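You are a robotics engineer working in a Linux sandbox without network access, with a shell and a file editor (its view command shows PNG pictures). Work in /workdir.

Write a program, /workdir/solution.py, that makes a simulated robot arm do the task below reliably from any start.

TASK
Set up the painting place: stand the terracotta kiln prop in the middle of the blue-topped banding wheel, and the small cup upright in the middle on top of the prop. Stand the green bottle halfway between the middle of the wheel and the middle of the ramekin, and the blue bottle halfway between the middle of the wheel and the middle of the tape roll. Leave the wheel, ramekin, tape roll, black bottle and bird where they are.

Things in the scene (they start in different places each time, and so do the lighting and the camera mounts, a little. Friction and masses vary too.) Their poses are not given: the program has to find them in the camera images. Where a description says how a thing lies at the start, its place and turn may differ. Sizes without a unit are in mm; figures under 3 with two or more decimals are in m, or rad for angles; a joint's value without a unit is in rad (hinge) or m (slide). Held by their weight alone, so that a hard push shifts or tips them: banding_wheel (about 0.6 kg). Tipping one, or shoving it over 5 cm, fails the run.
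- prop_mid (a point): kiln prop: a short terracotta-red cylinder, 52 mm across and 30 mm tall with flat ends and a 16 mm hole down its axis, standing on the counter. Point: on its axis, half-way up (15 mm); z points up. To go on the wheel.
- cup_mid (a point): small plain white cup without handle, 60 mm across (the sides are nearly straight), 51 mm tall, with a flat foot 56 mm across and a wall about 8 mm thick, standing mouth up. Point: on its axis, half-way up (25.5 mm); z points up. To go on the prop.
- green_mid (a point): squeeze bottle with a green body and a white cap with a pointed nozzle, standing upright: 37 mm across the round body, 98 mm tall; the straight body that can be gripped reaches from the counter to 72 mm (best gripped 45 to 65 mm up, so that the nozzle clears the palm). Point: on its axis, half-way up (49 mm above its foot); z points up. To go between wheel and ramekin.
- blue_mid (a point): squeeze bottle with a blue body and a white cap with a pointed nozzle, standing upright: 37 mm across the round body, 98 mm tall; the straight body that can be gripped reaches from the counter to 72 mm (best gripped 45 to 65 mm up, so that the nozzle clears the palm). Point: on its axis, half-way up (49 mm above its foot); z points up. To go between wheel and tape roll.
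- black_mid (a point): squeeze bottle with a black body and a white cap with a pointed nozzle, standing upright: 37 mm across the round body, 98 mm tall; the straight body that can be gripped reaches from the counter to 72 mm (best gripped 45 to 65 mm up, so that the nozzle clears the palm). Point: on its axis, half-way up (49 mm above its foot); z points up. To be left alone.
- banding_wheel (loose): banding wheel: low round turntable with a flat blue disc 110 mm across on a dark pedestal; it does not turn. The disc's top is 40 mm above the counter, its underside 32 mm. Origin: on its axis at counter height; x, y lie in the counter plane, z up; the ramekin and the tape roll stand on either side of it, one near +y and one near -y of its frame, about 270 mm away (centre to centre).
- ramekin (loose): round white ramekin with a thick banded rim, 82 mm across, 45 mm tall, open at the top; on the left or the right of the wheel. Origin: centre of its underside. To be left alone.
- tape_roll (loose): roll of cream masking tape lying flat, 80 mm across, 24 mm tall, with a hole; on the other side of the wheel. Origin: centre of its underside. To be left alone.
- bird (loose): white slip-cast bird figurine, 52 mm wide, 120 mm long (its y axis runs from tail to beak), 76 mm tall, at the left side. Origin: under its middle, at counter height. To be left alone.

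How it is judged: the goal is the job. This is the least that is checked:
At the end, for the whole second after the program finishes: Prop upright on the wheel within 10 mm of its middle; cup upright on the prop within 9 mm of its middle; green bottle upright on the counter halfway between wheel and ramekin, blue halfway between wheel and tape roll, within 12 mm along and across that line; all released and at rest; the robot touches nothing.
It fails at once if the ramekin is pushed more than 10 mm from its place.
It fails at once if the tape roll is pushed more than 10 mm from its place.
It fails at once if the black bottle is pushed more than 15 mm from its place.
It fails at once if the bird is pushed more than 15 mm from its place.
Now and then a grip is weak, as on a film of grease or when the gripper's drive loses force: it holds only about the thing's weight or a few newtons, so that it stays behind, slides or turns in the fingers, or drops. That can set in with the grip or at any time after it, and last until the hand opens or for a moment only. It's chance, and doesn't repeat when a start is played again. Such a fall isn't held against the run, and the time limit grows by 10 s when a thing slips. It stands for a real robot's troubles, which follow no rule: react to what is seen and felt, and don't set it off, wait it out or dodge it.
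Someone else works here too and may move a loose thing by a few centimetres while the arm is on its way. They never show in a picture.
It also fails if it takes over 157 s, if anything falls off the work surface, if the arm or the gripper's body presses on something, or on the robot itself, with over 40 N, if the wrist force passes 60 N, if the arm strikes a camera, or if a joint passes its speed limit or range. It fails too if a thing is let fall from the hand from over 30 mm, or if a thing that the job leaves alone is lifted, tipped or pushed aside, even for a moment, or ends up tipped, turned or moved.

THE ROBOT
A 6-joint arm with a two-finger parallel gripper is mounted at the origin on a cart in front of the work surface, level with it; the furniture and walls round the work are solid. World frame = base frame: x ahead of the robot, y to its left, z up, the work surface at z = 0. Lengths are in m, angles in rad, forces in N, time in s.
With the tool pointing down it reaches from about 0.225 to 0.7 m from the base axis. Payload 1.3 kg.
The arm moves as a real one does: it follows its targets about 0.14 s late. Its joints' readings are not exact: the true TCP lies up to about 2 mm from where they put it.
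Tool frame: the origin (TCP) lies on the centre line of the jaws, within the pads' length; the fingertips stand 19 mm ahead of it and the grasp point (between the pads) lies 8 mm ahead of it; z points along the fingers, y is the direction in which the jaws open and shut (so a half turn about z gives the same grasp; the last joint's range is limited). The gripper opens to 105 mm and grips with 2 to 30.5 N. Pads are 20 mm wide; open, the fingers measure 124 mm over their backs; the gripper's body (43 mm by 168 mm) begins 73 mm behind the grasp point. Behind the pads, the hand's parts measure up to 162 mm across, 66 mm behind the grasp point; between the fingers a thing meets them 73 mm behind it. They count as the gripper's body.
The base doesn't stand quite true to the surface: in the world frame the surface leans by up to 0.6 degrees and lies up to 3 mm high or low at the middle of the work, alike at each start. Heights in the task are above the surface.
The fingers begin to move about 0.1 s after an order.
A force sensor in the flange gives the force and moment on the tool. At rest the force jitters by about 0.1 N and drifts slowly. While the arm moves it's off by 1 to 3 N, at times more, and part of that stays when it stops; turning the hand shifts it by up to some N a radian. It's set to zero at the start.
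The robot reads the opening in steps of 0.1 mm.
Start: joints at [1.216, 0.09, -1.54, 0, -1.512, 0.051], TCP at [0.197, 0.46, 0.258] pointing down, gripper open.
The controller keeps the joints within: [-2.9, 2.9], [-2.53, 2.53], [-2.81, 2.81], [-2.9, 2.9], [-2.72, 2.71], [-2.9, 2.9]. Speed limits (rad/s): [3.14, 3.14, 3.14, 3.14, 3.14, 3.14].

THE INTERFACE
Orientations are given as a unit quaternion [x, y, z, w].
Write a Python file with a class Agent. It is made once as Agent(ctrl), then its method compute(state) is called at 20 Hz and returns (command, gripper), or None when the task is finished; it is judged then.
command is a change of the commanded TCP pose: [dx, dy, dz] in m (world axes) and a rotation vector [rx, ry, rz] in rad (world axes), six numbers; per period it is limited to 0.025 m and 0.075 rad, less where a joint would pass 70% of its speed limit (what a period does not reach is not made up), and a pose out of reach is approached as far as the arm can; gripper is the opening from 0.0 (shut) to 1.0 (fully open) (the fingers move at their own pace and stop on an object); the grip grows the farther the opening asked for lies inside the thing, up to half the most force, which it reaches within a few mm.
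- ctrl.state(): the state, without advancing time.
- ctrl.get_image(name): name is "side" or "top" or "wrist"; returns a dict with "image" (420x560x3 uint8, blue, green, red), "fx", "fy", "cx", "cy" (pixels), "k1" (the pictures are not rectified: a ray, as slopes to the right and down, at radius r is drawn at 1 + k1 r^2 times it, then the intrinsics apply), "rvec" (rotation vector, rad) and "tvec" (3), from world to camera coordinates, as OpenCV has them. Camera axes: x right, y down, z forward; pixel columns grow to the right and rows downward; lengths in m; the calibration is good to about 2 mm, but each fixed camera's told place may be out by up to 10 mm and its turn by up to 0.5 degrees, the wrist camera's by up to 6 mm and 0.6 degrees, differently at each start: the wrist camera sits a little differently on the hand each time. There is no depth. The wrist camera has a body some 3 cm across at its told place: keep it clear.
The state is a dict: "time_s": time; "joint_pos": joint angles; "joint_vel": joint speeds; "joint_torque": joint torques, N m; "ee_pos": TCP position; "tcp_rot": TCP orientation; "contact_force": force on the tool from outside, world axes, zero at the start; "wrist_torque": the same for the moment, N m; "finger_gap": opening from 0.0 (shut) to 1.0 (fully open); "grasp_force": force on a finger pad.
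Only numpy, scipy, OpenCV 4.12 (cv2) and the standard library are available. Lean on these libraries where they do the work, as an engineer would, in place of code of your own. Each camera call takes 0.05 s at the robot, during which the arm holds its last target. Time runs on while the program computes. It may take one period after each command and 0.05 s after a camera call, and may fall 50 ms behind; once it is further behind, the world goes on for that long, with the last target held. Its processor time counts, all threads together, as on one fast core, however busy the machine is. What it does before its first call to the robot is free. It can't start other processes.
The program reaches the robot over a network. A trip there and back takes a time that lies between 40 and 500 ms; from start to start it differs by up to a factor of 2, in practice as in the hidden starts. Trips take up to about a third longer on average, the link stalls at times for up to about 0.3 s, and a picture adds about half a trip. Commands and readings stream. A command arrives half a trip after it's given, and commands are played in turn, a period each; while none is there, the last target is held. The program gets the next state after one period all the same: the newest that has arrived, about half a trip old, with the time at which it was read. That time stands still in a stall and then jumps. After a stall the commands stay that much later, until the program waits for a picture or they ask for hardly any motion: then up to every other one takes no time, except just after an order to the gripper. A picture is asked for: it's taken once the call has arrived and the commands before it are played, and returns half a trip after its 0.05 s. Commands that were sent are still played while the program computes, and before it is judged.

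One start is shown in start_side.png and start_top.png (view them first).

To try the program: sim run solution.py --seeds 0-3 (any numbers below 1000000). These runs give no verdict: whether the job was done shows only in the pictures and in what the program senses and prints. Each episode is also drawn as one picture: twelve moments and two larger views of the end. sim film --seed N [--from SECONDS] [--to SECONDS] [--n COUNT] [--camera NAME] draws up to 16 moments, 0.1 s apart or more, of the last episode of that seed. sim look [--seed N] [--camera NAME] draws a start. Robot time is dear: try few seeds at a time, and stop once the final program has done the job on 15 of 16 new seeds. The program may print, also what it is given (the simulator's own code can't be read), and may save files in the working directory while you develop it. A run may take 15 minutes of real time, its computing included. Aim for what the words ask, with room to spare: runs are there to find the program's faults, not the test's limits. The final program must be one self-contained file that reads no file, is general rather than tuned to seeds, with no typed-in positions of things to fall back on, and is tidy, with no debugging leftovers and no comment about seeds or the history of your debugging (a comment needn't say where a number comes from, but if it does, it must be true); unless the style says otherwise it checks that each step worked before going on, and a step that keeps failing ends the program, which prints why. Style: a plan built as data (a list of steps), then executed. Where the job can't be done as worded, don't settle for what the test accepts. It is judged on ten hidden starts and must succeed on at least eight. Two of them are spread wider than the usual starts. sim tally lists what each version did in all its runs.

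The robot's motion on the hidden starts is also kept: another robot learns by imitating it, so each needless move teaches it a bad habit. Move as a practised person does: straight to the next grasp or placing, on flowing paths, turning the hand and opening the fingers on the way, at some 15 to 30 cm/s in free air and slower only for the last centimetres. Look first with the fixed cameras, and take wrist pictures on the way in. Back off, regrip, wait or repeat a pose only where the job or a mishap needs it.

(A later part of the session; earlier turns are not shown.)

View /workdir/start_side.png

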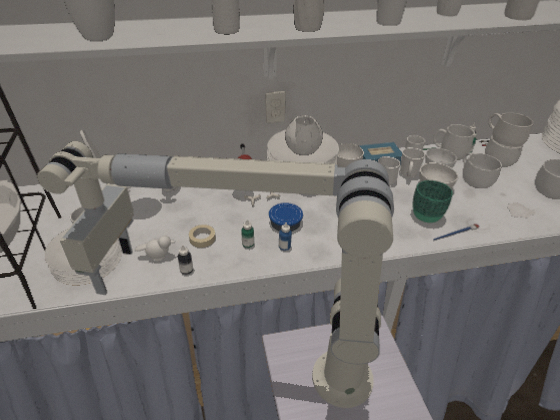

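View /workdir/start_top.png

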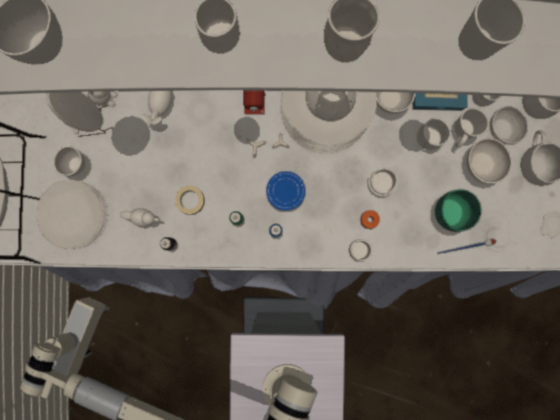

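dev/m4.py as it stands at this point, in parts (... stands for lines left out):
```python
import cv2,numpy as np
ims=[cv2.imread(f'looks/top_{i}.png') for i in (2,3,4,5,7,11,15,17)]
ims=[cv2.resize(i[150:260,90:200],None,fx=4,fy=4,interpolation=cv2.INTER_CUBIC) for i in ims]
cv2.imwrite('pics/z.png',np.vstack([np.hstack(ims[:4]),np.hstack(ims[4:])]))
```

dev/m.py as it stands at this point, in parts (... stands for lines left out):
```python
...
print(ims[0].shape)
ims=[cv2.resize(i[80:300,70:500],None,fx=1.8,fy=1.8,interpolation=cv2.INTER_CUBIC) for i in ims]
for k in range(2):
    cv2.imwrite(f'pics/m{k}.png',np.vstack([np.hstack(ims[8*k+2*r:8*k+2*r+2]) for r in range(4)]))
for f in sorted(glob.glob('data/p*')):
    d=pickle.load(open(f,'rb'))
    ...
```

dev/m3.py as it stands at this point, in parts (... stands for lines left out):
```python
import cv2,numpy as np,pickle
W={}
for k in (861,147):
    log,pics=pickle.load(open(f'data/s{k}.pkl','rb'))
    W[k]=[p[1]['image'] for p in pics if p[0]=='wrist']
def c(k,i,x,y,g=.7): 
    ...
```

```bash
cd /workdir; cat > solution.py <<'E'
"""Set up the painting place: prop on the wheel, cup on the prop, a bottle on either side.

The top camera gives the layout, from which a list of pick and place steps is built. On the way
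in to each grasp or placing, one wrist picture is matched to the outlines of the things. The
wrist camera's mounting is corrected at the start from its view of the finger pads.

A hand pose is [x, y, z, yaw, pitch]: the TCP, the turn about the vertical, and the lean about
the jaws' axis (0 points straight down).
"""
import itertools
from collections import Counter, namedtuple
from dataclasses import dataclass, field

import cv2
import numpy as np
from scipy.ndimage import uniform_filter1d
from scipy.optimize import least_squares
from scipy.spatial.transform import Rotation

cv2.setNumThreads(1)

UP = np.array([0.0, 0.0, 1.0])
PERIOD = 0.05

# The hand, in the tool frame.
FULL_OPENING = 0.105
GRASP_POINT = np.array([0.0, 0.0, 0.008])
FINGERTIP = 0.019
PAD_HEEL, PAD_HALF_WIDTH, PAD_FACE, PAD_BACK = -0.0279, 0.00995, 0.00066, 0.00272
WRIST_LENGTH = 0.25

# Motion.
SPEED, ACCELERATION = 0.28, 0.8
TURN_RADIUS = 0.25          # metres of path that one radian of turn counts for
CLEARANCE = 0.02            # kept between the hand or its load and other things
JAW_MARGIN = 0.03           # the jaws open this much wider than the thing
TOUCH_FORCE, BUMP_FORCE = 2.0, 8.0
MAX_TRIES = 4

# The part of the counter that is searched: x range, y range.
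WORK_AREA = np.array([[0.33, 0.68], [-0.45, 0.52]])


class Mishap(Exception):
    """A step did not work; the job is planned again from what is seen."""


class GiveUp(Exception):
    """The job cannot be finished."""


# ---------------------------------------------------------------------------------- geometry

def unit(v):
    return v / (np.linalg.norm(v, axis=-1, keepdims=True) + 1e-12)


def distance(a, b):
    """Distance in the plane of the counter."""
    return np.linalg.norm(np.asarray(a)[..., :2] - np.asarray(b)[..., :2], axis=-1)


def grid(*axes):
    return np.stack(np.meshgrid(*axes, indexing="ij"), axis=-1).reshape(-1, len(axes))


def span(reach, step):
    return np.arange(-reach, reach + step / 2, step)


def hand_rotation(pose):
    """Rotation matrix of a hand pose, or of each of many."""
    pose = np.asarray(pose)
    angles = np.stack([pose[..., 3], pose[..., 4], np.full_like(pose[..., 3], np.pi)], axis=-1)
    return Rotation.from_euler("ZYX", angles).as_matrix()


def frame_along(axis):
    """A rotation matrix whose z column is the axis."""
    side = unit(np.cross(axis, (0.6, 0.64, 0.48)))
    return np.column_stack([side, np.cross(axis, side), axis])


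def lean_of(axis):
    return np.arccos(np.clip(axis[2], -1, 1))


class Shape:
    """A solid of revolution, given by its profile of (radius, height) in mm.

    `rims` lists the profile corners that show as edges, `walls` the corners at which a wall with
    a visible silhouette starts; `grip` is the height at which it is grasped.
    """
    CELL = 0.0005

    def __init__(self, profile, rims, walls, grip=0):
        self.profile = np.array(profile) / 1000
        self.radius, self.height = self.profile.max(axis=0)
        self.walls, self.grip = walls, grip / 1000
        points, tangents = [], []
        for r, z in self.profile[rims]:
            a = np.linspace(0, 2 * np.pi, int(np.clip(r * 1500, 8, 60)), endpoint=False)
            points.append(np.c_[r * np.cos(a), r * np.sin(a), z + 0 * a])
            tangents.append(np.c_[-np.sin(a), np.cos(a), 0 * a])
        self.rim_points, self.rim_tangents = np.vstack(points), np.vstack(tangents)
        section = np.zeros((220, 130), np.uint8)
        corners = np.round(self.profile / self.CELL + (0, 4)).astype(np.int32)
        self.section = cv2.erode(cv2.fillPoly(section, [corners], 1), np.ones((3, 3), np.uint8))

    def outline(self, eye):
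        """Points and tangents of the edges seen from `eye`, all in the solid's own frame."""
        points, tangents = [self.rim_points], [self.rim_tangents]
        for i in self.walls:
            (r0, z0), (r1, z1) = self.profile[i:i + 2]
            cosine = (r0 + (r1 - r0) / (z1 - z0) * (eye[2] - z0)) / (np.hypot(*eye[:2]) + 1e-9)
            if abs(cosine) > 0.95:
                continue
            along = np.linspace(0.1, 0.9, max(2, int((z1 - z0) / 0.006)))[:, None]
            for a in np.arctan2(eye[1], eye[0]) + np.arccos(cosine) * np.array([-1, 1]):
                low = np.array([r0 * np.cos(a), r0 * np.sin(a), z0])
                high = np.array([r1 * np.cos(a), r1 * np.sin(a), z1])
                points.append(low + along * (high - low))
                tangents.append(np.tile(unit(high - low), (len(along), 1)))
        points, tangents = np.vstack(points), np.vstack(tangents)
        rays = points[:, None] + unit(eye - points)[:, None] * np.arange(0.002, 0.09, 0.002)[:, None]
        column = (np.hypot(rays[..., 0], rays[..., 1]) / self.CELL + 0.5).clip(0, 129).astype(int)
        row = (rays[..., 2] / self.CELL + 4.5).clip(0, 219).astype(int)
        seen = ~self.section[row, column].any(axis=1)
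        return points[seen], tangents[seen]


BOTTLE = Shape([(0, 0), (18.5, 0), (18.5, 5.5), (18.3, 61.7), (12.6, 72.8), (12.5, 82.5), (5.6, 83.5),
                (1.9, 98), (0, 98)], rims=[2, 3, 4, 5, 6, 7], walls=[2, 4, 6], grip=52)
SHAPES = {
    "wheel": Shape([(0, 0), (30, 0), (30, 33), (54.8, 34), (54.6, 40), (0, 40)], [3, 4], []),
    "ramekin": Shape([(0, 0), (33.8, 1), (39.9, 25.6), (37.1, 30.6), (36.3, 44.5), (32.9, 44),
                      (30.8, 6.4), (0, 6)], [2, 3, 4, 5, 6], []),
    "tape": Shape([(26.3, 1.5), (40, 2.3), (40, 24.2), (26.4, 24.2)], [0, 1, 2, 3], [1]),
    "prop": Shape([(8, 2.5), (25.8, 3), (25.5, 30), (8.2, 30)], [0, 1, 2, 3], [1], grip=18),
    "cup": Shape([(0, 0), (27, 0), (29.2, 8), (29.4, 50.5), (25.6, 50.5), (24.3, 7.7), (0, 7)],
                 [2, 3, 4, 5], [2], grip=28),
    "green": BOTTLE, "blue": BOTTLE, "black": BOTTLE,
}
HUES = {"wheel": "blue", "tape": "cream", "prop": "red", "green": "green", "blue": "blue"}


@dataclass
class Thing:
    name: str
    foot: np.ndarray                                    # middle of its underside
    axis: np.ndarray = field(default_factory=UP.copy)
    seen_close: bool = False                            # measured by the wrist camera

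    @property
    def shape(self):
        return SHAPES[self.name]

    @property
    def upright(self):
        return lean_of(self.axis) < 0.12

    @property
    def middle(self):
        return self.foot + self.axis * self.shape.height / 2

    def columns(self):
        """Upright cylinders (x, y, radius, top) that cover the thing."""
        r, h = self.shape.radius, self.shape.height
        if self.upright:
            return [(*self.foot[:2], r, self.foot[2] + h)]
        centres = self.foot + np.linspace(0.15, 0.85, 3)[:, None] * h * self.axis
        return [(x, y, r, z + r) for x, y, z in centres]


def hand_points(opening):
    """Points over the fingers, the body, the camera and the wrist, in the tool frame."""
    across = np.array([opening / 2, opening / 2 + 0.011])
    fingers = grid([-0.01, 0.01], np.r_[-across, across], [FINGERTIP, -0.01, -0.035])
    body = grid([-0.0215, 0.0215], np.linspace(-0.084, 0.084, 8), [-0.058, -0.1])
    camera = grid([0.065, 0.096], [-0.01, 0.023], [-0.11, -0.14])
    wrist = grid([-0.05, 0.05], [-0.04, 0.04], [-0.18, -WRIST_LENGTH])
    return np.vstack([fingers, body, camera, wrist])


def solid_points(shape, foot, axis):
    """Points round the bottom, the middle and the top of a thing."""
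    a = np.linspace(0, 2 * np.pi, 10, endpoint=False)
    rings = [np.c_[shape.radius * np.cos(a), shape.radius * np.sin(a), z + 0 * a]
             for z in (0, shape.height / 2, shape.height)]
    return foot + np.vstack(rings) @ frame_along(axis).T


def clearances(poses, points, columns):
    """For each hand pose, the least gap between the tool-frame points and the columns."""
    poses = np.atleast_2d(poses)
    world = poses[:, None, :3] + points @ hand_rotation(poses).transpose(0, 2, 1)
    x, y, z = (world[..., i, None] for i in range(3))
    beside = np.hypot(x - columns[:, 0], y - columns[:, 1]) - columns[:, 2]
    return np.maximum(beside, z - columns[:, 3]).min(axis=(1, 2))


# ------------------------------------------------------------------------------------ vision

def hue_strength(colour, hue):
    """0 to 1: how clearly white-balanced BGR values have the hue."""
    b, g, r = np.moveaxis(np.log(colour + 0.03), -1, 0)
    excess = {"blue": lambda: np.minimum(b - r - 0.15, 2 * (b - g)) / 0.35,
              "green": lambda: np.minimum(g - r - 0.08, 2.5 * (g - b)) / 0.25,
              "red": lambda: (r - g - 0.2) / 0.25,
              "cream": lambda: (g - b - 0.08) / 0.15 - np.maximum(r - g - 0.25, 0) / 0.1}[hue]()
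    return excess.clip(0, 1)


def edge_directions(log_image, contrast):
    """Per pixel, the doubled angle of the gradient as a vector, of length 1 on a clear edge."""
    gx = cv2.Sobel(log_image, cv2.CV_32F, 1, 0, scale=1 / 8)
    gy = cv2.Sobel(log_image, cv2.CV_32F, 0, 1, scale=1 / 8)
    xx, yy, xy = (cv2.transform(p, np.ones((1, 3))) for p in (gx * gx, gy * gy, gx * gy))
    return np.dstack([xx - yy, 2 * xy]) / (xx + yy + contrast ** 2)[..., None]


def sample(image, pixels):
    return cv2.remap(image, pixels.astype(np.float32), None, cv2.INTER_LINEAR,
                     borderMode=cv2.BORDER_REPLICATE)


class View:
    """A picture with its camera; `correction` is a shift and a turn in camera coordinates."""

    def __init__(self, shot, correction=np.zeros(6)):
        self.shot = shot
        self.focal = np.array([shot["fx"], shot["fy"]])
        self.centre = np.array([shot["cx"], shot["cy"]])
        self.correct(correction)
        self.soft = cv2.GaussianBlur(shot["image"].astype(np.float32), (0, 0), 0.8)
        pixels = self.soft[::8, ::8].reshape(-1, 3)
        light = pixels.sum(axis=1)
        self.white = np.median(pixels[light >= np.percentile(light, 70)], axis=0)
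        self.open = np.zeros(self.soft.shape[:2], np.uint8)     # 1 where the scene can be seen
        self.open[3:-3, 3:-3] = 1
        half = np.log(cv2.pyrDown(self.soft) + 20)
        self.directions = cv2.GaussianBlur(edge_directions(half, 0.05), (0, 0), 0.8)

    def correct(self, correction):
        turn = Rotation.from_rotvec(correction[3:])
        self.rotation = (turn * Rotation.from_rotvec(self.shot["rvec"])).as_matrix()
        self.shift = turn.apply(self.shot["tvec"]) + correction[:3]
        self.eye = -self.rotation.T @ self.shift

    def project(self, points):
        local = points @ self.rotation.T + self.shift
        slope = local[..., :2] / np.maximum(local[..., 2:], 0.01)
        square = np.minimum(slope[..., :1] ** 2 + slope[..., 1:] ** 2, 1.5)
        return slope * (1 + self.shot["k1"] * square) * self.focal + self.centre

    def project_edges(self, points, tangents):
        """Pixels of edge points and the edges' normals there."""
        pixels = self.project(points)
        along = unit(self.project(points + 1e-4 * tangents) - pixels)
        return pixels, along[:, ::-1] * (-1, 1)

    def cover(self, points):
        """Mark what lies behind the convex hull of the points as hidden."""
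        hull = cv2.convexHull(self.project(points).astype(np.int32))
        cv2.fillConvexPoly(self.open, hull, 0)
        cv2.polylines(self.open, [hull], True, 0, 5)

    def shows(self, pixels):
        at = np.atleast_2d(pixels)[None] if pixels.ndim < 3 else pixels
        mask = cv2.remap(self.open, at.astype(np.float32), None, cv2.INTER_NEAREST)
        return mask.reshape(pixels.shape[:-1]) > 0

    def nearest_edges(self, pixels, normals, reach):
        """Offset along each normal to the clearest edge nearby, and whether there is one."""
        steps = span(reach + 1, 0.5)
        strips = sample(self.soft, pixels[:, None] + normals[:, None] * steps[:, None])
        slope = np.linalg.norm(strips[:, 2:] - strips[:, :-2], axis=2)
        slope /= strips.mean(axis=(1, 2))[:, None] + 20
        before, here, after, steps = slope[:, :-2], slope[:, 1:-1], slope[:, 2:], steps[2:-2]
        peaks = (here >= before) & (here > after) & (here > 0.04)
        best = np.argmax(peaks * here / (here + 0.1) * np.exp(-0.5 * (steps / reach) ** 2), axis=1)
        a, b, c, found = (v[np.arange(len(best)), best] for v in (before, here, after, peaks))
        offsets = steps[best] + (0.25 * (a - c) / np.minimum(a - 2 * b + c, -1e-6)).clip(-0.25, 0.25)
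        return offsets, found & self.shows(pixels)

    def snap(self, pixels_at, normals, x, spread, reach):
        """Change the parameters x, each by about its spread at most, to put pixels on edges."""
        pixels = pixels_at(x)
        offsets, found = self.nearest_edges(pixels, normals, reach)
        slopes = np.column_stack([((pixels_at(x + step) - pixels) * normals).sum(axis=1) / 0.01
                                  for step in np.diag(spread) * 0.01])
        matrix = np.vstack([slopes[found], np.eye(len(x))])
        target = np.r_[offsets[found], np.zeros(len(x))]
        fit = least_squares(lambda d: matrix @ d - target, np.zeros(len(x)), lambda d: matrix.copy(),
                            loss="soft_l1", f_scale=reach / 6, xtol=1e-3, ftol=1e-3, max_nfev=8)
        return x + fit.x * spread

    def outline(self, shape, foot, axis):
        """The visible edges of a thing: world points, pixels and normals."""
        frame = frame_along(axis)
        points, tangents = shape.outline((self.eye - foot) @ frame)
        points = foot + points @ frame.T
        return (points, *self.project_edges(points, tangents @ frame.T))

    def share_in_view(self, thing):
        return self.shows(self.outline(thing.shape, thing.foot, thing.axis)[1]).mean()

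    def scan(self, shape, foot, axis, shifts):
        """How well the outline lies along the picture's edges, for each shift of the thing."""
        points, _, normals = self.outline(shape, foot, axis)
        points, (nx, ny) = points[::2], normals[::2].T
        pixels = self.project(points + shifts[:, None])
        seen, found = self.shows(pixels), sample(self.directions, pixels / 2)
        agreement = found[..., 0] * (nx * nx - ny * ny) + found[..., 1] * 2 * nx * ny
        return (agreement * seen).sum(axis=1) / (seen.sum(axis=1) + 0.25 * len(points))

    def refine(self, name, foot, axis, moves, turns=()):
        """Fit a thing's outline by shifts along `moves` and turns about `turns`; with its score."""
        shape, moves, turns = SHAPES[name], np.array(moves), np.reshape(turns, (-1, 3))
        spread = np.r_[np.full(len(moves), 0.004), np.full(len(turns), 0.1)]
        for reach in (5, 3, 2):
            points, _, normals = self.outline(shape, foot, axis)
            pivot = foot + axis * shape.height / 2

            def moved(x, points):
                turn = cv2.Rodrigues(x[len(moves):] @ turns)[0]
                return pivot + (points - pivot) @ turn.T + x[:len(moves)] @ moves

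            x = self.snap(lambda x: self.project(moved(x, points)), normals, 0 * spread, spread, reach)
            foot, head = moved(x, np.array([foot, foot + axis]))
            axis = head - foot
        thing = Thing(name, foot, axis, seen_close=True)
        return self.score(thing), thing

    def score(self, thing):
        """Share of the visible outline that lies on an edge; 0 if the colour is wrong."""
        _, pixels, normals = self.outline(thing.shape, thing.foot, thing.axis)
        offsets, found = self.nearest_edges(pixels, normals, 2)
        seen = self.shows(pixels)
        if seen.mean() < 0.2:
            return 0.0
        colours = sample(self.soft, np.stack([pixels + 3 * normals, pixels - 3 * normals])[:, seen])
        hues = {hue: hue_strength(colours / self.white, hue).mean() for hue in ("blue", "green", "red", "cream")}
        if thing.name in HUES:
            right_colour = hues[HUES[thing.name]] > 0.12
        else:
            right_colour = max(hues["blue"], hues["green"], hues["red"]) < 0.2
        return right_colour * (found & (np.abs(offsets) < 1.2)).sum() / (seen.sum() + 0.08 * len(seen))

    def search(self, name, guesses, shifts, moves, turns=(), tries=3):
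        """The best fit of a thing among guesses (foot, axis), each tried at all the shifts."""
        scores = np.array([self.scan(SHAPES[name], foot, axis, shifts) for foot, axis in guesses])
        fits = []
        for _ in range(tries):
            i, k = np.unravel_index(scores.argmax(), scores.shape)
            foot, axis = guesses[i]
            near = grid(*[span(0.006, 0.0015)] * 2) @ np.array(moves[:2])
            foot = foot + shifts[k]
            foot = foot + near[self.scan(SHAPES[name], foot, axis, near).argmax()]
            fits.append(self.refine(name, foot, axis, moves, turns))
            if fits[-1][0] > SURE_FIT:
                break
            scores[i, np.linalg.norm(shifts - shifts[k], axis=1) < 0.008] = -1
        return max(fits, key=lambda fit: fit[0])


SURE_FIT, LEAST_FIT = 0.62, 0.45
FLAT = np.eye(3)[:2]


def flat_shifts(reach, step):
    return grid(span(reach, step), span(reach, step), [0.0])


def calibrate_wrist(shot, tcp, tool, opening):
    """The wrist camera's correction that puts the finger pads where the picture shows them."""
    view = View(shot)
    points, tangents, inward = [], [], []
    for side in (-1, 1):
        w, face, back = PAD_HALF_WIDTH, side * (opening / 2 + PAD_FACE), side * (opening / 2 + PAD_BACK)
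        for a, b in np.array([[(w, back, PAD_HEEL), (w, back, FINGERTIP)],
                              [(w, back, PAD_HEEL), (-w, back, PAD_HEEL)],
                              [(-w, face, PAD_HEEL), (-w, face, FINGERTIP)],
                              [(w, face, FINGERTIP), (-w, face, FINGERTIP)]]):
            points += list(np.linspace(a, b, 16)[2:-2])
            tangents += [unit(b - a)] * 12
            inward += [(0, face, 0)] * 12
    points, tangents, inward = tcp + points @ tool.T, tangents @ tool.T, tcp + inward @ tool.T
    pixels, normals = view.project_edges(points, tangents)
    normals *= np.sign(((view.project(inward) - pixels) * normals).sum(axis=1))[:, None]

    def pixels_at(correction):
        view.correct(correction)
        return view.project(points)

    # The pads are darker than all round them: find the shift that shows this best, then fit.
    shifts = grid(*[span(0.009, 0.001)] * 2, span(0.009, 0.0015))
    moved = view.project(points + (shifts @ view.rotation)[:, None])
    shade = np.log(view.soft.mean(axis=2) + 10)
    darker = sample(shade, moved - 2 * normals) - sample(shade, moved + 2 * normals)
    correction = np.r_[shifts[darker.clip(-0.3, 0.3).mean(axis=1).argmax()], 0, 0, 0]
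    for reach in (4, 3, 2):
        correction = view.snap(pixels_at, normals, correction, np.repeat([0.004, 0.002], 3), reach)
    offsets, found = view.nearest_edges(pixels_at(correction), normals, 2)
    if (found & (np.abs(offsets) < 1.2)).mean() < LEAST_FIT:
        raise GiveUp("the wrist camera does not show the finger pads")
    return correction


class Survey:
    """The layout as the top camera shows it: `things` by name, and other obstacles as `columns`."""
    CELL, LEVEL, BORDER = 0.002, 0.04, 0.12

    def __init__(self, shot):
        self.view = View(shot)
        xs, ys = (np.arange(low - self.BORDER, high + self.BORDER, self.CELL) for low, high in WORK_AREA)
        self.places = grid(xs, ys, [self.LEVEL]).reshape(len(xs), len(ys), 3)
        self.inside = ((self.places[..., :2] > WORK_AREA[:, 0]) & (self.places[..., :2] < WORK_AREA[:, 1])).all(-1)
        self.free = self.inside.copy()
        colour = sample(shot["image"].astype(np.float32), self.view.project(self.places))
        self.colour = colour / np.percentile(colour[self.inside][::7], 60, axis=0).astype(np.float32)
        self.directions = edge_directions(np.log(self.colour + 0.1), 0.02)
        self.things, self.columns = {}, []
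        self.find_coloured()
        self.find_bottles()
        self.find_white()

    def band(self, image, inner, outer):
        """Mean of the image over a ring, in mm, round each cell."""
        offsets = span(np.ceil(outer / 2) * 2, 2)
        r = np.hypot(*np.meshgrid(offsets, offsets))
        kernel = ((r >= inner) & (r <= outer)).astype(np.float32)
        return cv2.filter2D(image, -1, kernel / kernel.sum())

    def along_edges(self, points, normals):
        """How well edges run through the points (in mm from each cell) across the normals."""
        half = int(np.abs(points).max() / 2) + 2
        kernel = np.zeros((2 * half + 1, 2 * half + 1, 2), np.float32)
        angle = 2 * np.arctan2(normals[:, 0], normals[:, 1])
        np.add.at(kernel, tuple(np.round(points / 2 + half).astype(int).T), np.c_[np.cos(angle), np.sin(angle)])
        return sum(cv2.filter2D(self.directions[..., i], -1, kernel[..., i]) for i in (0, 1)) / len(points)

    def place_at(self, cell, height):
        """The spot on the counter under something that shows in the cell and is this high."""
        ray = self.places[cell] - self.view.eye
        return (self.view.eye + ray * (height - self.view.eye[2]) / ray[2]) * (1, 1, 0)

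    def take(self, name, score, height, least):
        """Put the thing where its score is best, and keep other things away from there."""
        cell = np.unravel_index(np.where(self.free, score, -1).argmax(), score.shape)
        if score[cell] < least:
            raise GiveUp(f"the top camera does not show the {name}")
        self.things[name] = Thing(name, self.place_at(cell, height))
        self.free &= distance(self.places, self.places[cell]) > SHAPES[name].radius + 0.02

    def find_coloured(self):
        blue, red, cream, green = (hue_strength(self.colour, h) for h in ("blue", "red", "cream", "green"))
        self.take("wheel", self.band(blue, 0, 55) - self.band(blue, 57, 65), 0.04, 0.4)
        self.take("prop", self.band(red, 9, 26) - self.band(red, 28, 36), 0.025, 0.3)
        self.take("tape", self.band(cream, 27, 40) - (self.band(cream, 0, 24) + self.band(cream, 43, 52)) / 2,
                  0.022, 0.15)
        # The big green mug stands at the edge of the work.
        mug = self.band(green, 0, 60)
        if mug.max() > 0.5:
            cell = np.unravel_index(mug.argmax(), mug.shape)
            self.columns.append((*self.place_at(cell, 0.06)[:2], 0.07, 0.12))
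            self.free &= distance(self.places, self.places[cell]) > 0.075

    def find_bottles(self):
        light = self.colour.mean(axis=2).clip(0, 1)
        cap = self.band(light, 0, 11) - self.band(light, 14, 19)
        for name in ("green", "blue"):
            hue = hue_strength(self.colour, name)
            body = self.band(hue, 12, 22) - self.band(hue, 34, 42) / 2
            self.take(name, cap * body.clip(0, 0.25), 0.078, 0.008)
        dark = ((0.42 - light) / 0.2).clip(0, 1)
        self.take("black", cap * self.band(dark, 12, 22).clip(0, 0.4), 0.078, 0.008)

    def find_white(self):
        a = np.linspace(0, 2 * np.pi, 90, endpoint=False)
        circle = np.c_[np.cos(a), np.sin(a)]
        # A rim is a thin line, which the edge of a shadow is not.
        light = np.log(self.colour.mean(axis=2) + 0.1)
        disc = cv2.getStructuringElement(cv2.MORPH_ELLIPSE, (9, 9))
        lines = cv2.morphologyEx(light, cv2.MORPH_CLOSE, disc) - cv2.morphologyEx(light, cv2.MORPH_OPEN, disc)
        lines = (lines / 0.2).clip(0, 1)

        def rim(radius):
            edges = self.along_edges(np.vstack([circle * (radius + d) for d in (-3, 0, 3)]), np.tile(circle, (3, 1)))
            return edges * self.band(lines, radius - 4, radius + 4)

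        wheel, tape = self.things["wheel"].foot, self.things["tape"].foot
        opposite = distance(self.places, 2 * wheel - tape) < 0.16
        opposite &= np.abs(distance(self.places, wheel) - distance(tape, wheel)) < 0.07
        self.take("ramekin", rim(35) * opposite, 0.04, 0.12)
        self.take("cup", rim(27), 0.045, 0.12)

        # The bird's outline from above is a body, a head and a tail: centre, half length, half width.
        parts = [(0, 37, 26, circle), (15, 18, 18, circle), (-50, 18, 12, circle[circle[:, 0] < 0.3])]
        points = np.vstack([arc * (length, width) + (x, 0) for x, length, width, arc in parts])
        normals = np.vstack([arc * (width, length) for _, length, width, arc in parts])
        left = self.places[0, :, 1] > 0.1
        self.directions, free, first = self.directions[:, left], self.free[:, left], left.argmax()
        best = (-1, None, None)
        for heading in np.linspace(0, 2 * np.pi, 24, endpoint=False):
            turn = np.array([[np.cos(heading), np.sin(heading)], [-np.sin(heading), np.cos(heading)]])
            score = self.along_edges(points @ turn, normals @ turn) * free
            if score.max() > best[0]:
                best = (score.max(), np.unravel_index(score.argmax(), score.shape), turn[0])
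        _, (row, column), forward = best
        body = self.place_at((row, column + first), 0.035)[:2]
        self.columns += [(*(body + forward * x), r, 0.076)
                         for x, r in ((-0.052, 0.018), (-0.012, 0.029), (0.012, 0.029), (0.04, 0.016))]


# ------------------------------------------------------------------------------------ motion

def rounded_path(waypoints, cut=0.06):
    """Closely spaced poses along the waypoints, with each corner rounded over up to `cut`."""
    scale = np.array([1, 1, 1, TURN_RADIUS, TURN_RADIUS])
    corners = np.array(waypoints) * scale
    corners = corners[np.r_[True, np.linalg.norm(np.diff(corners, axis=0), axis=1) > 1e-4]]
    u = np.linspace(0, 1, 16)[:, None]
    path = [corners[:1]]
    for before, corner, after, limit in zip(corners, corners[1:], corners[2:], np.broadcast_to(cut, 9)):
        a, b = (corner + unit(end - corner) * min(limit, np.linalg.norm(end - corner) / 2) for end in (before, after))
        path.append((1 - u) ** 2 * a + 2 * u * (1 - u) * corner + u ** 2 * b)
    path = np.vstack(path + [np.array(waypoints[-1:]) * scale])
    along = np.r_[0, np.cumsum(np.linalg.norm(np.diff(path, axis=0), axis=1))]
    even = np.linspace(0, along[-1], max(3, int(along[-1] / 0.002)))
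    return np.column_stack([np.interp(even, along, column) for column in path.T]) / scale


def timed(path, landing_speed):
    """One pose per period along a path, easing off in bends and over the last centimetres."""
    legs = np.diff(path * (1, 1, 1, TURN_RADIUS, TURN_RADIUS), axis=0)
    step = max(np.linalg.norm(legs, axis=1).mean(), 1e-7)
    bend = np.r_[0, np.linalg.norm(np.diff(unit(legs), axis=0), axis=1), 0] / step
    along = np.arange(len(path)) * step
    limit = np.minimum(SPEED, np.sqrt(2 * ACCELERATION / (uniform_filter1d(bend, 5).clip(0) + 1e-6)))
    limit = np.minimum(limit, landing_speed + 3.5 * along[::-1])
    limit[[0, -1]] = 0
    speed = np.sqrt((limit ** 2 + 2 * ACCELERATION * np.abs(along - along[:, None])).min(axis=1))
    times = np.r_[0, np.cumsum(2 * step / (speed[1:] + speed[:-1]))]
    ticks = np.arange(0, times[-1] + 2 * PERIOD, PERIOD)
    poses = np.column_stack([np.interp(ticks, times, column) for column in path.T])
    return uniform_filter1d(poses, 3, axis=0, mode="nearest")


def awkwardness(poses):
    """A cost, in metres of path, for hand poses near the arm's limits or leaning into the clutter."""
    poses = np.atleast_2d(poses)
    back = -hand_rotation(poses)[:, :, 2]
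    wrist = poses[:, :3] + WRIST_LENGTH * back
    reach = np.hypot(wrist[:, 0], wrist[:, 1])
    twist = np.abs(poses[:, 3] - np.arctan2(wrist[:, 1], wrist[:, 0]))
    inward = -(back[:, :2] * wrist[:, :2]).sum(axis=1) / reach
    return (10 * (twist - 2.1).clip(0) + 20 * (reach - 0.67).clip(0) + 20 * (0.27 - reach).clip(0)
            + 20 * (wrist[:, 0] - 0.64).clip(0) + 5 * (inward - 0.5).clip(0) + 0.01 * twist ** 2)


def crowding(gaps):
    """A cost, in metres of path, for less room than is comfortable."""
    return 8 * (CLEARANCE - gaps).clip(0) + 100 * (0.007 - gaps).clip(0)


class Arm:
    """Streams commands. Its methods are generators that yield one command per period."""

    def __init__(self, state):
        self.state = state
        self.rotation = Rotation.from_quat(state["tcp_rot"])
        forward = self.rotation.apply([1, 0, 0])
        self.pose = np.r_[state["ee_pos"], np.arctan2(forward[1], forward[0]), 0.0]     # as commanded
        self.opening = FULL_OPENING

    @property
    def gap(self):
        return self.state["finger_gap"] * FULL_OPENING

    @property
    def lift_force(self):
        return self.state["contact_force"][2]

    def command(self, pose):
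        rotation = Rotation.from_matrix(hand_rotation(pose))
        change = np.r_[pose[:3] - self.pose[:3], (rotation * self.rotation.inv()).as_rotvec()]
        self.pose, self.rotation = np.array(pose), rotation
        return change, self.opening / FULL_OPENING

    def wait(self, seconds, until=lambda: False):
        for _ in range(round(seconds / PERIOD)):
            if until():
                return True
            yield self.command(self.pose)
        return until()

    def follow(self, path, landing_speed=0.1, opening=None, brake_if=lambda: False, halt_if=lambda: False):
        """Follow a path, taking up `opening` on the way; tells whether its end was reached."""
        poses = timed(path, landing_speed)
        for i, pose in enumerate(poses):
            if halt_if():
                return False
            if brake_if():
                for ahead in i - 1 + np.cumsum([0.8, 0.6, 0.4, 0.2]):
                    yield self.command(np.array([np.interp(ahead, range(len(poses)), c) for c in poses.T]))
                return False
            if opening is not None and i >= 0.6 * len(poses):
                self.opening = opening
            yield self.command(pose)
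        return True

    def back_off(self, rise):
        """Take back at once whatever the target leads the hand by downwards, and rise a little."""
        height = max(self.pose[2], self.state["ee_pos"][2]) + rise
        while self.pose[2] < height - 1e-6:
            yield self.command(self.pose + np.r_[0, 0, min(0.012, height - self.pose[2]), 0, 0])


# --------------------------------------------------------------------------------------- job

Goal = namedtuple("Goal", "kind of tolerance")      # "on" one thing, "between" two, or "aside"
Step = namedtuple("Step", "action name goal")

JOB = {"prop": Goal("on", ("wheel",), 0.006),
       "cup": Goal("on", ("prop",), 0.006),
       "green": Goal("between", ("wheel", "ramekin"), 0.008),
       "blue": Goal("between", ("wheel", "tape"), 0.008)}
ASIDE = Goal("aside", (), np.inf)


def raised(pose, height):
    return pose + np.r_[0, 0, height, 0, 0]


class Agent:
    def __init__(self, ctrl):
        self.ctrl = ctrl
        self.arm = None
        self.script = self.run()
        self.held = None            # the thing in the hand, in the tool frame
        self.held_gap = 0.0
        self.exit_height = 0.0      # the TCP rises straight to here before it moves sideways
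        self.top_error = np.zeros(3)

    def compute(self, state):
        if self.arm is None:
            self.arm = Arm(state)
        self.arm.state = state
        return next(self.script, None)

    def run(self):
        failures = Counter()
        try:
            self.look_round()
            while True:
                try:
                    for step in self.make_plan():
                        yield from getattr(self, step.action)(step.name, step.goal)
                    print("The painting place is set up.")
                    return
                except Mishap as mishap:
                    failures[step.name] += 1
                    print(f"{step.action} {step.name}: {mishap}")
                    if failures[step.name] > MAX_TRIES:
                        raise GiveUp(f"{step.action} {step.name} keeps failing: {mishap}")
        except GiveUp as reason:
            print(f"Stopped: {reason}.")

    # ---- planning

    def spot(self, name, goal):
        """Where the thing's foot belongs."""
        if goal.kind == "on":
            base = self.things[goal.of[0]]
            return base.foot + UP * base.shape.height
        if goal.kind == "between":
            return np.mean([self.things[other].foot for other in goal.of], axis=0)
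        spots = grid(np.arange(0.4, 0.6, 0.02), np.arange(-0.3, 0.36, 0.02), [0.0])
        kept = [(*self.spot(other, g)[:2], 0.03, 0) for other, g in JOB.items() if g.kind == "between"]
        columns = np.vstack([self.columns(without=[name]), kept])
        room = (distance(spots[:, None], columns) - columns[:, 2]).min(axis=1) - SHAPES[name].radius
        return spots[np.argmin(distance(spots, self.things[name].foot) + 10 * (0.04 - room).clip(0))]

    def columns(self, without=(), things=None):
        others = np.array(self.clutter) + np.r_[self.top_error[:2], 0, 0]
        return np.vstack([others] + [thing.columns() for name, thing in (things or self.things).items()
                                     if name not in without])

    def in_place(self, name):
        thing, goal = self.things[name], JOB[name]
        spot = self.spot(name, goal)
        return (thing.upright and distance(thing.foot, spot) < goal.tolerance and abs(thing.foot[2] - spot[2]) < 0.01
                and all(self.in_place(other) for other in goal.of if other in JOB))

    def in_the_way(self, name, goal, spot, things):
        """Names of the things that leave no room to stand this one on the spot."""
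        return [other for other, thing in things.items() if other != name and other not in goal.of
                and any(distance(c, spot) < c[2] + SHAPES[name].radius + 0.012 and c[3] > spot[2] - 0.005
                        for c in thing.columns())]

    def make_plan(self):
        """The steps still to do, in the order that needs the least travel and has the most room."""
        todo = [(name, goal) for name, goal in JOB.items() if not self.in_place(name)]
        extras = [[]] + [[(name, ASIDE)] for name, _ in todo]
        for options in (extras[:1], extras[1:]):
            orders = [extra + list(order) for extra in options for order in itertools.permutations(todo)]
            costs = [self.cost_of(order) for order in orders]
            if costs and np.isfinite(min(costs)):
                return [Step(action, name, goal) for name, goal in orders[np.argmin(costs)]
                        for action in ("pick", "place")] + [Step("inspect", "all", None)]
        raise GiveUp("a thing that must be left alone is in the way")

    def cost_of(self, order):
        things, hand, cost = dict(self.things), self.arm.pose, 0.0
        for i, (name, goal) in enumerate(order):
            thing = things[name]
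            spot = self.spot(name, goal)
            if goal.kind == "on" and goal.of[0] in JOB:
                if goal.of[0] in [later for later, _ in order[i:]]:
                    return np.inf
                spot = things[goal.of[0]].foot + UP * SHAPES[goal.of[0]].height
            loaded = any(distance(t.foot, thing.foot) < 0.03 and t.foot[2] > thing.foot[2] + 0.02
                         for t in things.values())
            if loaded or self.in_the_way(name, goal, spot, things):
                return np.inf
            columns = self.columns([name], things)
            for foot in (thing.foot, spot):
                room = (distance(columns, foot) - columns[:, 2])[columns[:, 3] > foot[2] + 0.01]
                cost += 2 * (thing.shape.radius + 0.04 - room).clip(0).sum()
            cost += distance(hand, thing.foot)
            cost += 0.05 * (name == "cup") * (len(order) - 1 - i)       # carry little past the stack
            things[name], hand = Thing(name, spot), spot
        return cost

    def grasp_pose(self, thing, next_yaw=0.0):
        """The grasp with room for the hand that needs the least turning."""
        lean = lean_of(thing.axis)
        if thing.upright:
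            turns = grid(span(2.6, np.pi / 36), [0.0])
        else:
            heading = np.arctan2(thing.axis[1], thing.axis[0])
            leans = [lean] if lean < 0.6 else lean - np.radians([60, 52, 45, 38, 30])
            turns = np.array([(heading + k * np.pi, (-1) ** abs(k) * max(a, 0)) for k in (-1, 0, 1) for a in leans])
        poses = np.c_[np.zeros((len(turns), 3)), turns]
        grip = min(thing.shape.grip, 0.042) if lean > 0.6 else thing.shape.grip
        poses[:, :3] = thing.foot + thing.axis * grip - hand_rotation(poses) @ GRASP_POINT
        points, columns = hand_points(self.opening_for(thing.name)), self.columns([thing.name])
        gaps = clearances(poses, points, columns)
        cost = crowding(gaps) + awkwardness(poses) + 0.3 * (np.abs(poses[:, 4]) - lean / 2) ** 2
        cost += 0.04 * (poses[:, 3] - self.arm.pose[3]) ** 2 + 0.03 * (poses[:, 3] - next_yaw) ** 2
        return poses[cost.argmin()], gaps[cost.argmin()]

    def place_pose(self, spot, best_yaw, weight):
        """The hand pose that stands the held thing upright on the spot, with room to let go."""
        pitch = np.arctan2(-self.held.axis[0], -self.held.axis[2])
        poses = grid([0.0], [0.0], [0.0], best_yaw + span(2.6, np.pi / 36), [pitch])
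        poses[:, :3] = spot - hand_rotation(poses) @ self.held.foot
        columns = self.columns([self.held.name])
        columns = columns[columns[:, 3] > spot[2] + 0.002]
        cost = crowding(clearances(poses, hand_points(self.opening_for(self.held.name)), columns))
        cost += awkwardness(poses) + weight * (poses[:, 3] - best_yaw) ** 2
        return poses[(cost + 0.03 * (poses[:, 3] - self.arm.pose[3]) ** 2).argmin()]

    def opening_for(self, name):
        return 2 * SHAPES[name].radius + JAW_MARGIN

    def route(self, end):
        """A short path to the pose that clears everything and carries a load over the bare counter."""
        start = self.arm.pose
        points = hand_points(max(self.arm.gap, self.arm.opening))
        columns = self.columns([self.held.name] if self.held else [])
        if self.held:
            points = np.vstack([points, solid_points(self.held.shape, self.held.foot, self.held.axis)])
        climbing = self.exit_height > start[2]
        level = max(self.exit_height + 0.02 * climbing, min(start[2], end[2]))
        sideways = np.r_[np.cross(unit((end - start)[:3] * (1, 1, 0)), UP), 0, 0]
        length = distance(start, end)
        best = (np.inf, None)
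        for rise, swing in sorted(grid([0, 0.02, 0.04, 0.07, 0.11], [0, -0.05, 0.05, -0.1, 0.1]).tolist(),
                                  key=lambda option: 2 * option[0] + abs(option[1])):
            cost = 2 * rise + abs(swing)
            if cost >= best[0] or abs(swing) > length / 2:
                continue
            waypoints, cuts = [start], []
            if climbing or level + rise > start[2]:
                waypoints.append(raised(start, level + rise - start[2]))
                cuts.append(0.035 + rise / 2)
            if swing or rise:
                for share in (0.3, 0.7):
                    via = waypoints[min(1, len(waypoints) - 1)] if share < 0.5 else end
                    middle = start + share * (end - start) + swing * sideways
                    waypoints.append(raised(middle, max(level + rise, (via[2] + middle[2]) / 2) - middle[2]))
                    cuts.append(0.15)
            path = rounded_path(waypoints + [end], np.resize(cuts or [0.0], 9))
            probe = path[::6]
            away = probe[(distance(probe, start) > 0.01) | (probe[:, 2] >= level)]
            if len(away):
                cost += 3 * crowding(clearances(away, points, columns).min())
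            if self.held:
                over = (distance(probe[:, None], columns) < columns[:, 2] + self.held.shape.radius).any(axis=0)
                cost += 0.06 * over.sum() + 5 * max(min(0.39, start[0], end[0]) - probe[:, 0].min(), 0)
            cost += 5 * max(probe[:, 0].max() - max(0.6, start[0], end[0]), 0)
            if cost < best[0]:
                best = (cost, path)
        self.exit_height = 0.0
        return best[1]

    # ---- looking

    def look_round(self):
        """Survey the counter from above and calibrate the wrist camera, before the arm moves."""
        survey = Survey(self.ctrl.get_image("top"))
        self.things, self.clutter = survey.things, survey.columns
        shot, state = self.ctrl.get_image("wrist"), self.arm.state
        tool = Rotation.from_quat(state["tcp_rot"]).as_matrix()
        self.correction = calibrate_wrist(shot, state["ee_pos"], tool, self.arm.gap)
        view = View(shot, self.correction)
        self.mount = view.rotation @ tool, (view.eye - state["ee_pos"]) @ tool
        self.top_errors = []

    def wrist_view(self, opening):
        """A wrist picture with the fingers masked, and the hand's pose when it was taken."""
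        view = View(self.ctrl.get_image("wrist"), self.correction)
        view.tool = view.rotation.T @ self.mount[0]
        view.tcp = view.eye - view.tool @ self.mount[1]
        for side in (-1, 1):
            finger = grid([-0.01, 0.01], side * (opening / 2 + np.array([0.001, 0.01])), [FINGERTIP, -0.06])
            view.cover(view.tcp + finger @ view.tool.T)
        return view

    def measure(self, view, name, reach=0.06):
        """Find a thing near where it was, standing or lying as it did; tells whether it was found."""
        old = self.things[name]
        if view.share_in_view(old) < 0.2:
            return False
        turns = [] if old.upright else [UP, unit(np.cross(UP, old.axis))]
        moves = FLAT if old.upright else np.eye(3)
        score, new = view.search(name, [(old.foot, old.axis)], flat_shifts(reach, 0.003), moves, turns)
        if score < LEAST_FIT or self.overlaps(new):
            return False
        if not old.seen_close:
            # The top camera's error is much the same for all that it alone has seen.
            self.top_errors.append(new.foot - old.foot + self.top_error)
            change = np.median(self.top_errors, axis=0).clip(-0.02, 0.02) - self.top_error
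            self.top_error = self.top_error + change
            for thing in self.things.values():
                if not thing.seen_close:
                    thing.foot = thing.foot + change
        self.things[name] = new
        return True

    def overlaps(self, thing):
        """Whether the thing would share its space with another."""
        return any(distance(thing.middle, other.middle) < 0.6 * max(thing.shape.radius, other.shape.radius)
                   and abs(thing.foot[2] - other.foot[2]) < 0.015 for name, other in self.things.items()
                   if name != thing.name and not (self.held and name == self.held.name))

    def measure_neighbours(self, view, place, without):
        for name, thing in list(self.things.items()):
            if name not in without and distance(thing.foot, place) < 0.16 and view.share_in_view(thing) > 0.6:
                self.measure(view, name, 0.045)

    def measure_load(self, view):
        """Find how the thing sits between the fingers, and mask it in the view."""
        name, (x, y, z) = self.held.name, view.tool.T
        foot, axis = view.tcp + view.tool @ self.held.foot, view.tool @ self.held.axis
        score, seen = view.refine(name, foot, axis, [x, z], [y])
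        if score < SURE_FIT:
            grasp = view.tcp + view.tool @ GRASP_POINT
            turns = Rotation.from_rotvec(span(1.5, 0.15)[:, None] * y)
            guesses = list(zip(grasp + turns.apply(foot - grasp), turns.apply(axis)))
            shifts = grid(span(0.018, 0.003), np.arange(-0.009, 0.046, 0.003)) @ np.array([x, z])
            score, seen = max((score, seen), view.search(name, guesses, shifts, [x, z], [y], 6), key=lambda f: f[0])
        if score >= LEAST_FIT:
            foot, axis = (seen.foot - view.tcp) @ view.tool, seen.axis @ view.tool
            if np.linalg.norm(foot - self.held.foot) < 0.004 and axis @ self.held.axis > np.cos(0.06):
                foot = self.held.foot + (1, 0, 0) * (foot + axis * seen.shape.grip - self.held.foot
                                                     - self.held.axis * seen.shape.grip)
                axis = self.held.axis
            self.held = Thing(name, foot, axis)
        view.cover(view.tcp + solid_points(self.held.shape, self.held.foot, self.held.axis) @ view.tool.T)

    def seek(self, view, name, centre, reach):
        """Find a thing however it stands or lies within reach of a spot; tells whether it was found."""
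        shape, wheel = SHAPES[name], self.things["wheel"]
        fits = []
        for floor, around, wide in ((0, centre, reach), (wheel.shape.height, wheel.foot, 0.05)):
            if distance(around, centre) > reach + 0.05:
                continue
            ground, shifts = np.r_[around[:2], floor], flat_shifts(wide, 0.004)
            fits.append(view.search(name, [(ground, UP)], shifts, FLAT, tries=5))
            if fits[-1][0] > SURE_FIT:
                break
            if name in JOB:
                axes = [np.array([np.cos(a), np.sin(a), 0]) for a in np.arange(0, 2 * np.pi, np.pi / 12)]
                lying = [(ground + UP * shape.radius - axis * shape.height / 2, axis) for axis in axes]
                _, fit = view.search(name, lying, shifts, FLAT, [UP], tries=10)
                fits.append(view.refine(name, fit.foot, fit.axis, np.eye(3), [UP, np.cross(UP, fit.axis)]))
        score, thing = max(fits, key=lambda fit: fit[0])
        if score < LEAST_FIT or self.overlaps(thing):
            return False
        self.things[name] = thing
        return True

    def find_again(self, name, place):
        """Look for a thing from above where it was lost, then along the counter."""
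        xs, ys = WORK_AREA
        sweep = sorted(np.linspace(ys[0] + 0.15, ys[1] - 0.15, 4), key=lambda y: abs(y - place[1]))
        for x, y, height, reach in [(*place[:2], 0.22, 0.12)] + [(xs.mean(), y, 0.28, 0.18) for y in sweep]:
            pose = np.array([np.clip(x - 0.02, 0.36, 0.55), y, height, np.clip(self.arm.pose[3], -0.5, 0.5), 0])
            yield from self.arm.follow(self.route(pose), opening=FULL_OPENING)
            view = self.wrist_view(FULL_OPENING)
            if self.seek(view, name, np.array([x, y, 0]), reach):
                self.measure_neighbours(view, pose, [name])
                return
        raise GiveUp(f"the {name} cannot be found")

    # ---- steps

    def pick(self, name, goal):
        arm, opening = self.arm, self.opening_for(name)
        grasp, _ = self.grasp_pose(self.things[name])
        shape = self.things[name].shape
        standoff = max(shape.height - shape.grip + 0.045, 0.085)
        hover = grasp - np.r_[hand_rotation(grasp)[:, 2] * standoff, 0, 0]
        hover = self.clear_above(hover, hand_points(opening), [name])
        yield from arm.follow(self.route(hover), opening=opening)

        view = self.wrist_view(opening)
        if not self.measure(view, name):
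            yield from self.find_again(name, self.things[name].middle)
            raise Mishap("it was not where it had been seen")
        thing = self.things[name]
        self.measure_neighbours(view, thing.foot, [name])
        grasp, room = self.grasp_pose(thing, next_yaw=arm.pose[3])
        if room < 0.001:
            raise Mishap("there is no room for the fingers")

        entry = grasp - np.r_[hand_rotation(grasp)[:, 2] * (standoff - 0.025), 0, 0]
        level = arm.lift_force
        self.exit_height = thing.foot[2] + shape.height + FINGERTIP + 0.005
        arrived = yield from arm.follow(rounded_path([arm.pose, entry, grasp], 0.02), 0.04,
                                        halt_if=lambda: arm.lift_force - level > BUMP_FORCE)
        if not arrived:
            yield from arm.back_off(0.01)
            raise Mishap("the hand met something on the way down")

        arm.opening = 0.0
        gripped = yield from arm.wait(2.0, lambda: arm.state["grasp_force"] > 1.5 and arm.gap < 2 * shape.radius + 0.003
                                      or arm.gap < 0.01)
        if not gripped or arm.gap < 2 * shape.radius - 0.006:
            arm.opening = opening
            yield from arm.wait(0.4)
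            raise Mishap("the fingers did not close on it")
        tool = hand_rotation(grasp)
        self.held = Thing(name, (thing.foot - grasp[:3]) @ tool, thing.axis @ tool)

    def clear_above(self, pose, points, without):
        """The pose, raised as far as it takes to clear its surroundings."""
        poses = np.array([raised(pose, height) for height in np.arange(0, 0.15, 0.005)])
        return poses[np.argmax(clearances(poses, points, self.columns(without)) >= CLEARANCE)]

    def dropped(self):
        return self.arm.gap < 0.012

    def place(self, name, goal):
        arm, shape = self.arm, SHAPES[name]
        spot = self.spot(name, goal)
        best_yaw, weight = 0.0, 0.02
        if goal.kind == "between":
            # With the jaws along the line, the camera sees both of its ends.
            line = self.things[goal.of[0]].foot - self.things[goal.of[1]].foot
            best_yaw, weight = np.arctan(-line[0] / line[1]), 0.4
        target = self.place_pose(spot, best_yaw, weight)
        hover = raised(target, 0.075 if goal.kind == "between" else 0.05)
        if name == "cup":
            hover[:2] -= 0.03 * hand_rotation(target)[:2, 0]        # to see the prop past the cup
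        load = solid_points(shape, self.held.foot, self.held.axis)
        hover = self.clear_above(hover, np.vstack([hand_points(2 * shape.radius), load]), [name])
        yield from arm.follow(self.route(hover), brake_if=self.dropped)
        if self.dropped():
            yield from self.recover_load()

        view = self.wrist_view(arm.gap)
        self.measure_load(view)
        unseen = [other for other in goal.of if not self.measure(view, other)]
        self.measure_neighbours(view, spot, [name, *goal.of])
        spot = spot if goal.kind == "aside" else self.spot(name, goal)
        blocked = self.in_the_way(name, goal, spot, self.things)
        if blocked and goal.kind != "aside":
            yield from self.place(name, ASIDE)
            raise Mishap(f"the {blocked[0]} is in the way")
        target = self.place_pose(spot, arm.pose[3], 0.1)
        yield from self.set_down(target)

        self.things[name], self.held = Thing(name, spot, seen_close=True), None
        arm.opening = self.opening_for(name) - 0.006
        yield from arm.back_off(0)
        yield from arm.wait(0.25)
        self.exit_height = spot[2] + shape.height + FINGERTIP + 0.012
        if not self.measure(self.wrist_view(arm.opening), name, 0.015):
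            yield from self.find_again(name, spot)
        if goal.kind != "aside" and not self.in_place(name):
            raise Mishap("it did not end up on its spot")

    def set_down(self, target):
        """Lower the load to the pose, and on until it is felt to stand."""
        arm = self.arm
        level = arm.lift_force

        def touching():
            return arm.lift_force - level > TOUCH_FORCE

        above = raised(target, min(0.025, (arm.pose[2] - target[2]) / 2))
        yield from arm.follow(rounded_path([arm.pose, above, raised(target, -0.001)], 0.03), 0.015,
                              brake_if=self.dropped, halt_if=lambda: arm.lift_force - level > BUMP_FORCE)
        for _ in range(60):
            if touching() or self.dropped() or arm.state["ee_pos"][2] < target[2] - 0.005:
                break
            lead = arm.state["ee_pos"][2] - arm.pose[2]
            yield arm.command(raised(arm.pose, -np.clip(0.0015 - lead, 0, 0.0005)))
        if self.dropped():
            yield from self.recover_load()

    def recover_load(self):
        """The fingers are empty: find where the thing went."""
        name, self.held = self.held.name, None
        start, here = self.things[name], self.arm.pose[:3]
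        self.arm.opening = self.opening_for(name)
        self.exit_height = max(self.exit_height, SHAPES[name].height + FINGERTIP + 0.012)
        stayed = distance(start.foot, here) < 0.1
        yield from self.arm.wait(0.3)
        if not (stayed and self.measure(self.wrist_view(self.arm.opening), name, 0.03)):
            yield from self.find_again(name, here + unit(start.foot - here) * min(0.04, distance(start.foot, here)))
        raise Mishap("it slipped from the fingers")

    def inspect(self, *_):
        """Draw back to where the whole place is in view, and check it."""
        wheel = self.things["wheel"].foot
        pose = np.array([wheel[0] - 0.05, wheel[1], 0.24, np.clip(self.arm.pose[3], -0.3, 0.3), 0])
        yield from self.arm.follow(self.route(pose))
        view = self.wrist_view(self.arm.opening)
        for name in ("wheel", "ramekin", "tape"):
            self.measure(view, name, 0.045)
        for name in ("cup", "green", "blue"):
            if not self.measure(view, name, 0.045):
                yield from self.find_again(name, self.things[name].foot)
                raise Mishap(f"the {name} was not seen on its spot")
        wrong = [name for name in JOB if not self.in_place(name)]
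        if wrong:
            raise Mishap(f"the {wrong[0]} is not on its spot")
E
cat > dev/t_top.py <<'E'
import sys,pickle,time,glob; sys.path.insert(0,'.')
import solution as S, numpy as np, cv2
np.set_printoptions(precision=3,suppress=True,linewidth=170)
base=pickle.load(open('data/p1_495.pkl','rb'))
sc={}
orig=S.Survey.take
def take(self,name,score,height,least):
    s=np.where(self.free,score,-1); c=np.unravel_index(s.argmax(),s.shape)
    sec=np.where(S.distance(self.places,self.places[c])>.04,s,-1).max()
    sc.setdefault(name,[]).append((s.max(),sec/s.max())); orig(self,name,score,height,-9)
S.Survey.take=take
out=[];P={}
for i in range(2,72):
    shot=dict(base['top'],image=cv2.imread(f'looks/top_{i}.png')); t=time.process_time(); s=S.Survey(shot); t=time.process_time()-t
    im=shot['image'].copy()
    for n,th in s.things.items():
        P.setdefault(n,[]).append(th.foot[:2])
        u=s.view.project(th.foot+S.UP*th.shape.height*.8); cv2.putText(im,{'black':'K'}.get(n,n[0].upper()),(int(u[0])-4,int(u[1])+4),0,.4,(0,0,255),1)
    for c in s.columns:
        u=s.view.project(np.array([c[0],c[1],.04])); cv2.circle(im,(int(u[0]),int(u[1])),int(c[2]/.0028),(255,0,255),1)
    cv2.putText(im,str(i),(95,135),0,.5,(0,0,0),1); out.append(im[120:280,90:490])
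print(t)
for n,v in sc.items():
    v=np.array(v); print(n,'min score',np.sort(v[:,0])[:4],np.argsort(v[:,0])[:3]+2,'med',np.median(v[:,0]).round(3),'worst ratio',np.sort(v[:,1])[-4:],np.argsort(v[:,1])[-3:]+2,np.min(P[n],0),np.max(P[n],0))
out+=[out[0]*0]*2
for k in range(2): cv2.imwrite(f'pics/m{k}.png',np.vstack([np.hstack(out[36*k+4*r:36*k+4*r+4]) for r in range(9)]))
from scipy.spatial.transform import Rotation as R
st=base['st']; tool=R.from_quat(st['tcp_rot']).as_matrix()
for i in range(24):
    shot=dict(base['wrist'],image=cv2.imread(f'looks/wrist_{i}.png')); t=time.process_time()
    try: print(i,S.calibrate_wrist(shot,st['ee_pos'],tool,.105)*1000,round(time.process_time()-t,3))
    except Exception as e: print(i,repr(e))
for k in (861,147):
    log,pics=pickle.load(open(f'data/s{k}.pkl','rb')); print(k,S.calibrate_wrist(pics[2][1],st['ee_pos'],tool,.105)*1000)
E
OMP_NUM_THREADS=1 python3 dev/t_top.py
```

```text
0.8170320959999984
wheel min score [0.783 0.918 0.922 0.922] [71 22 18] med 0.949 worst ratio [0.221 0.221 0.223 0.247] [65 25 71] [ 0.482 -0.072] [0.614 0.186]
prop min score [0.756 0.78  0.807 0.811] [71 10 40] med 0.882 worst ratio [0.009 0.009 0.012 0.021] [ 7 28 47] [ 0.351 -0.34 ] [0.567 0.444]
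tape min score [0.195 0.237 0.372 0.416] [24 32 41] med 0.651 worst ratio [0.475 0.493 0.822 0.982] [ 6 32 24] [ 0.351 -0.438] [0.649 0.461]
green min score [0.001 0.017 0.019 0.02 ] [71 34 54] med 0.06 worst ratio [0.374 0.406 0.423 0.456] [28 70 31] [ 0.362 -0.36 ] [0.566 0.393]
blue min score [0.001 0.004 0.007 0.01 ] [71 46 68] med 0.046 worst ratio [0.556 0.7   0.725 0.877] [68 69 71] [ 0.358 -0.436] [0.56  0.426]
black min score [0.022 0.023 0.025 0.025] [42 35 41] med 0.047 worst ratio [0.982 0.983 0.986 0.991] [62 41 16] [ 0.333 -0.409] [0.481 0.37 ]
ramekin min score [0.033 0.14  0.203 0.217] [24 32 68] med 0.476 worst ratio [0.423 0.568 0.81  0.847] [38 25 24] [ 0.438 -0.326] [0.672 0.448]
cup min score [0.18  0.226 0.234 0.255] [68 52 44] med 0.593 worst ratio [0.711 0.755 0.758 0.844] [68 33 11] [ 0.358 -0.339] [0.56  0.431]
0 [  3.094   4.073  -0.194  -0.14  -12.786   0.405] 0.089
1 [ -3.067   3.092   0.421   0.055 -10.831   2.135] 0.094
2 [ 0.893  4.507  2.58   0.168 -2.877 10.732] 0.094
3 [ 0.915  0.882 -1.89  -0.147 -9.322  2.013] 0.082
4 [ 0.482 -1.867  4.742 -0.    -7.908 -0.988] 0.084
5 [ 1.539 -4.127  1.915  0.183 -3.868  7.268] 0.088
6 [ 2.189  2.042 -3.452  0.098 -8.009 -3.024] 0.083
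7 [-1.674  1.085 -0.693 -0.25  -4.655  0.195] 0.083
8 [-1.904  2.297 -0.187 -0.008 -3.612 10.618] 0.094
9 [ 2.145  1.094 -0.863  0.815 -2.344  3.408] 0.101
10 [ -2.879   3.175   4.41    0.005 -10.93    0.73 ] 0.089
11 [ 1.308  4.389  3.829  0.068 -0.827  6.476] 0.083
12 [  0.532  -0.263  -3.496  -0.06  -10.386   4.797] 0.1
13 [ 2.648  1.502 -1.825  0.404 -1.197  5.83 ] 0.102
14 [  2.351   3.348   0.366   0.205 -10.445   3.555] 0.097
15 [ -4.001   0.586  -3.222  -0.558 -13.081   5.107] 0.095
16 [-0.889  4.419 -1.587 -0.065 -4.246  6.765] 0.089
17 [-0.817 -1.768 -3.962  0.203 -3.509 11.054] 0.102
18 [ 1.27   4.983 -2.375  0.148 -5.676  8.408] 0.086
19 [-2.07   2.082  1.077  0.499 -9.16  10.942] 0.07
20 [ 0.818  0.887 -1.717 -0.368 -8.311  1.787] 0.066
21 [-0.176 -0.826 -1.277  0.482 -1.614  4.361] 0.073
22 [ 0.615  2.442  3.172  1.282 -4.384 -2.303] 0.1
23 [ 0.581  3.009 -3.81   0.17  -3.054  8.497] 0.09
861 [ 0.491 -1.859  4.738 -0.017 -7.953 -0.926]
147 [ 1.594 -4.115  1.905  0.198 -4.193  7.297]
```

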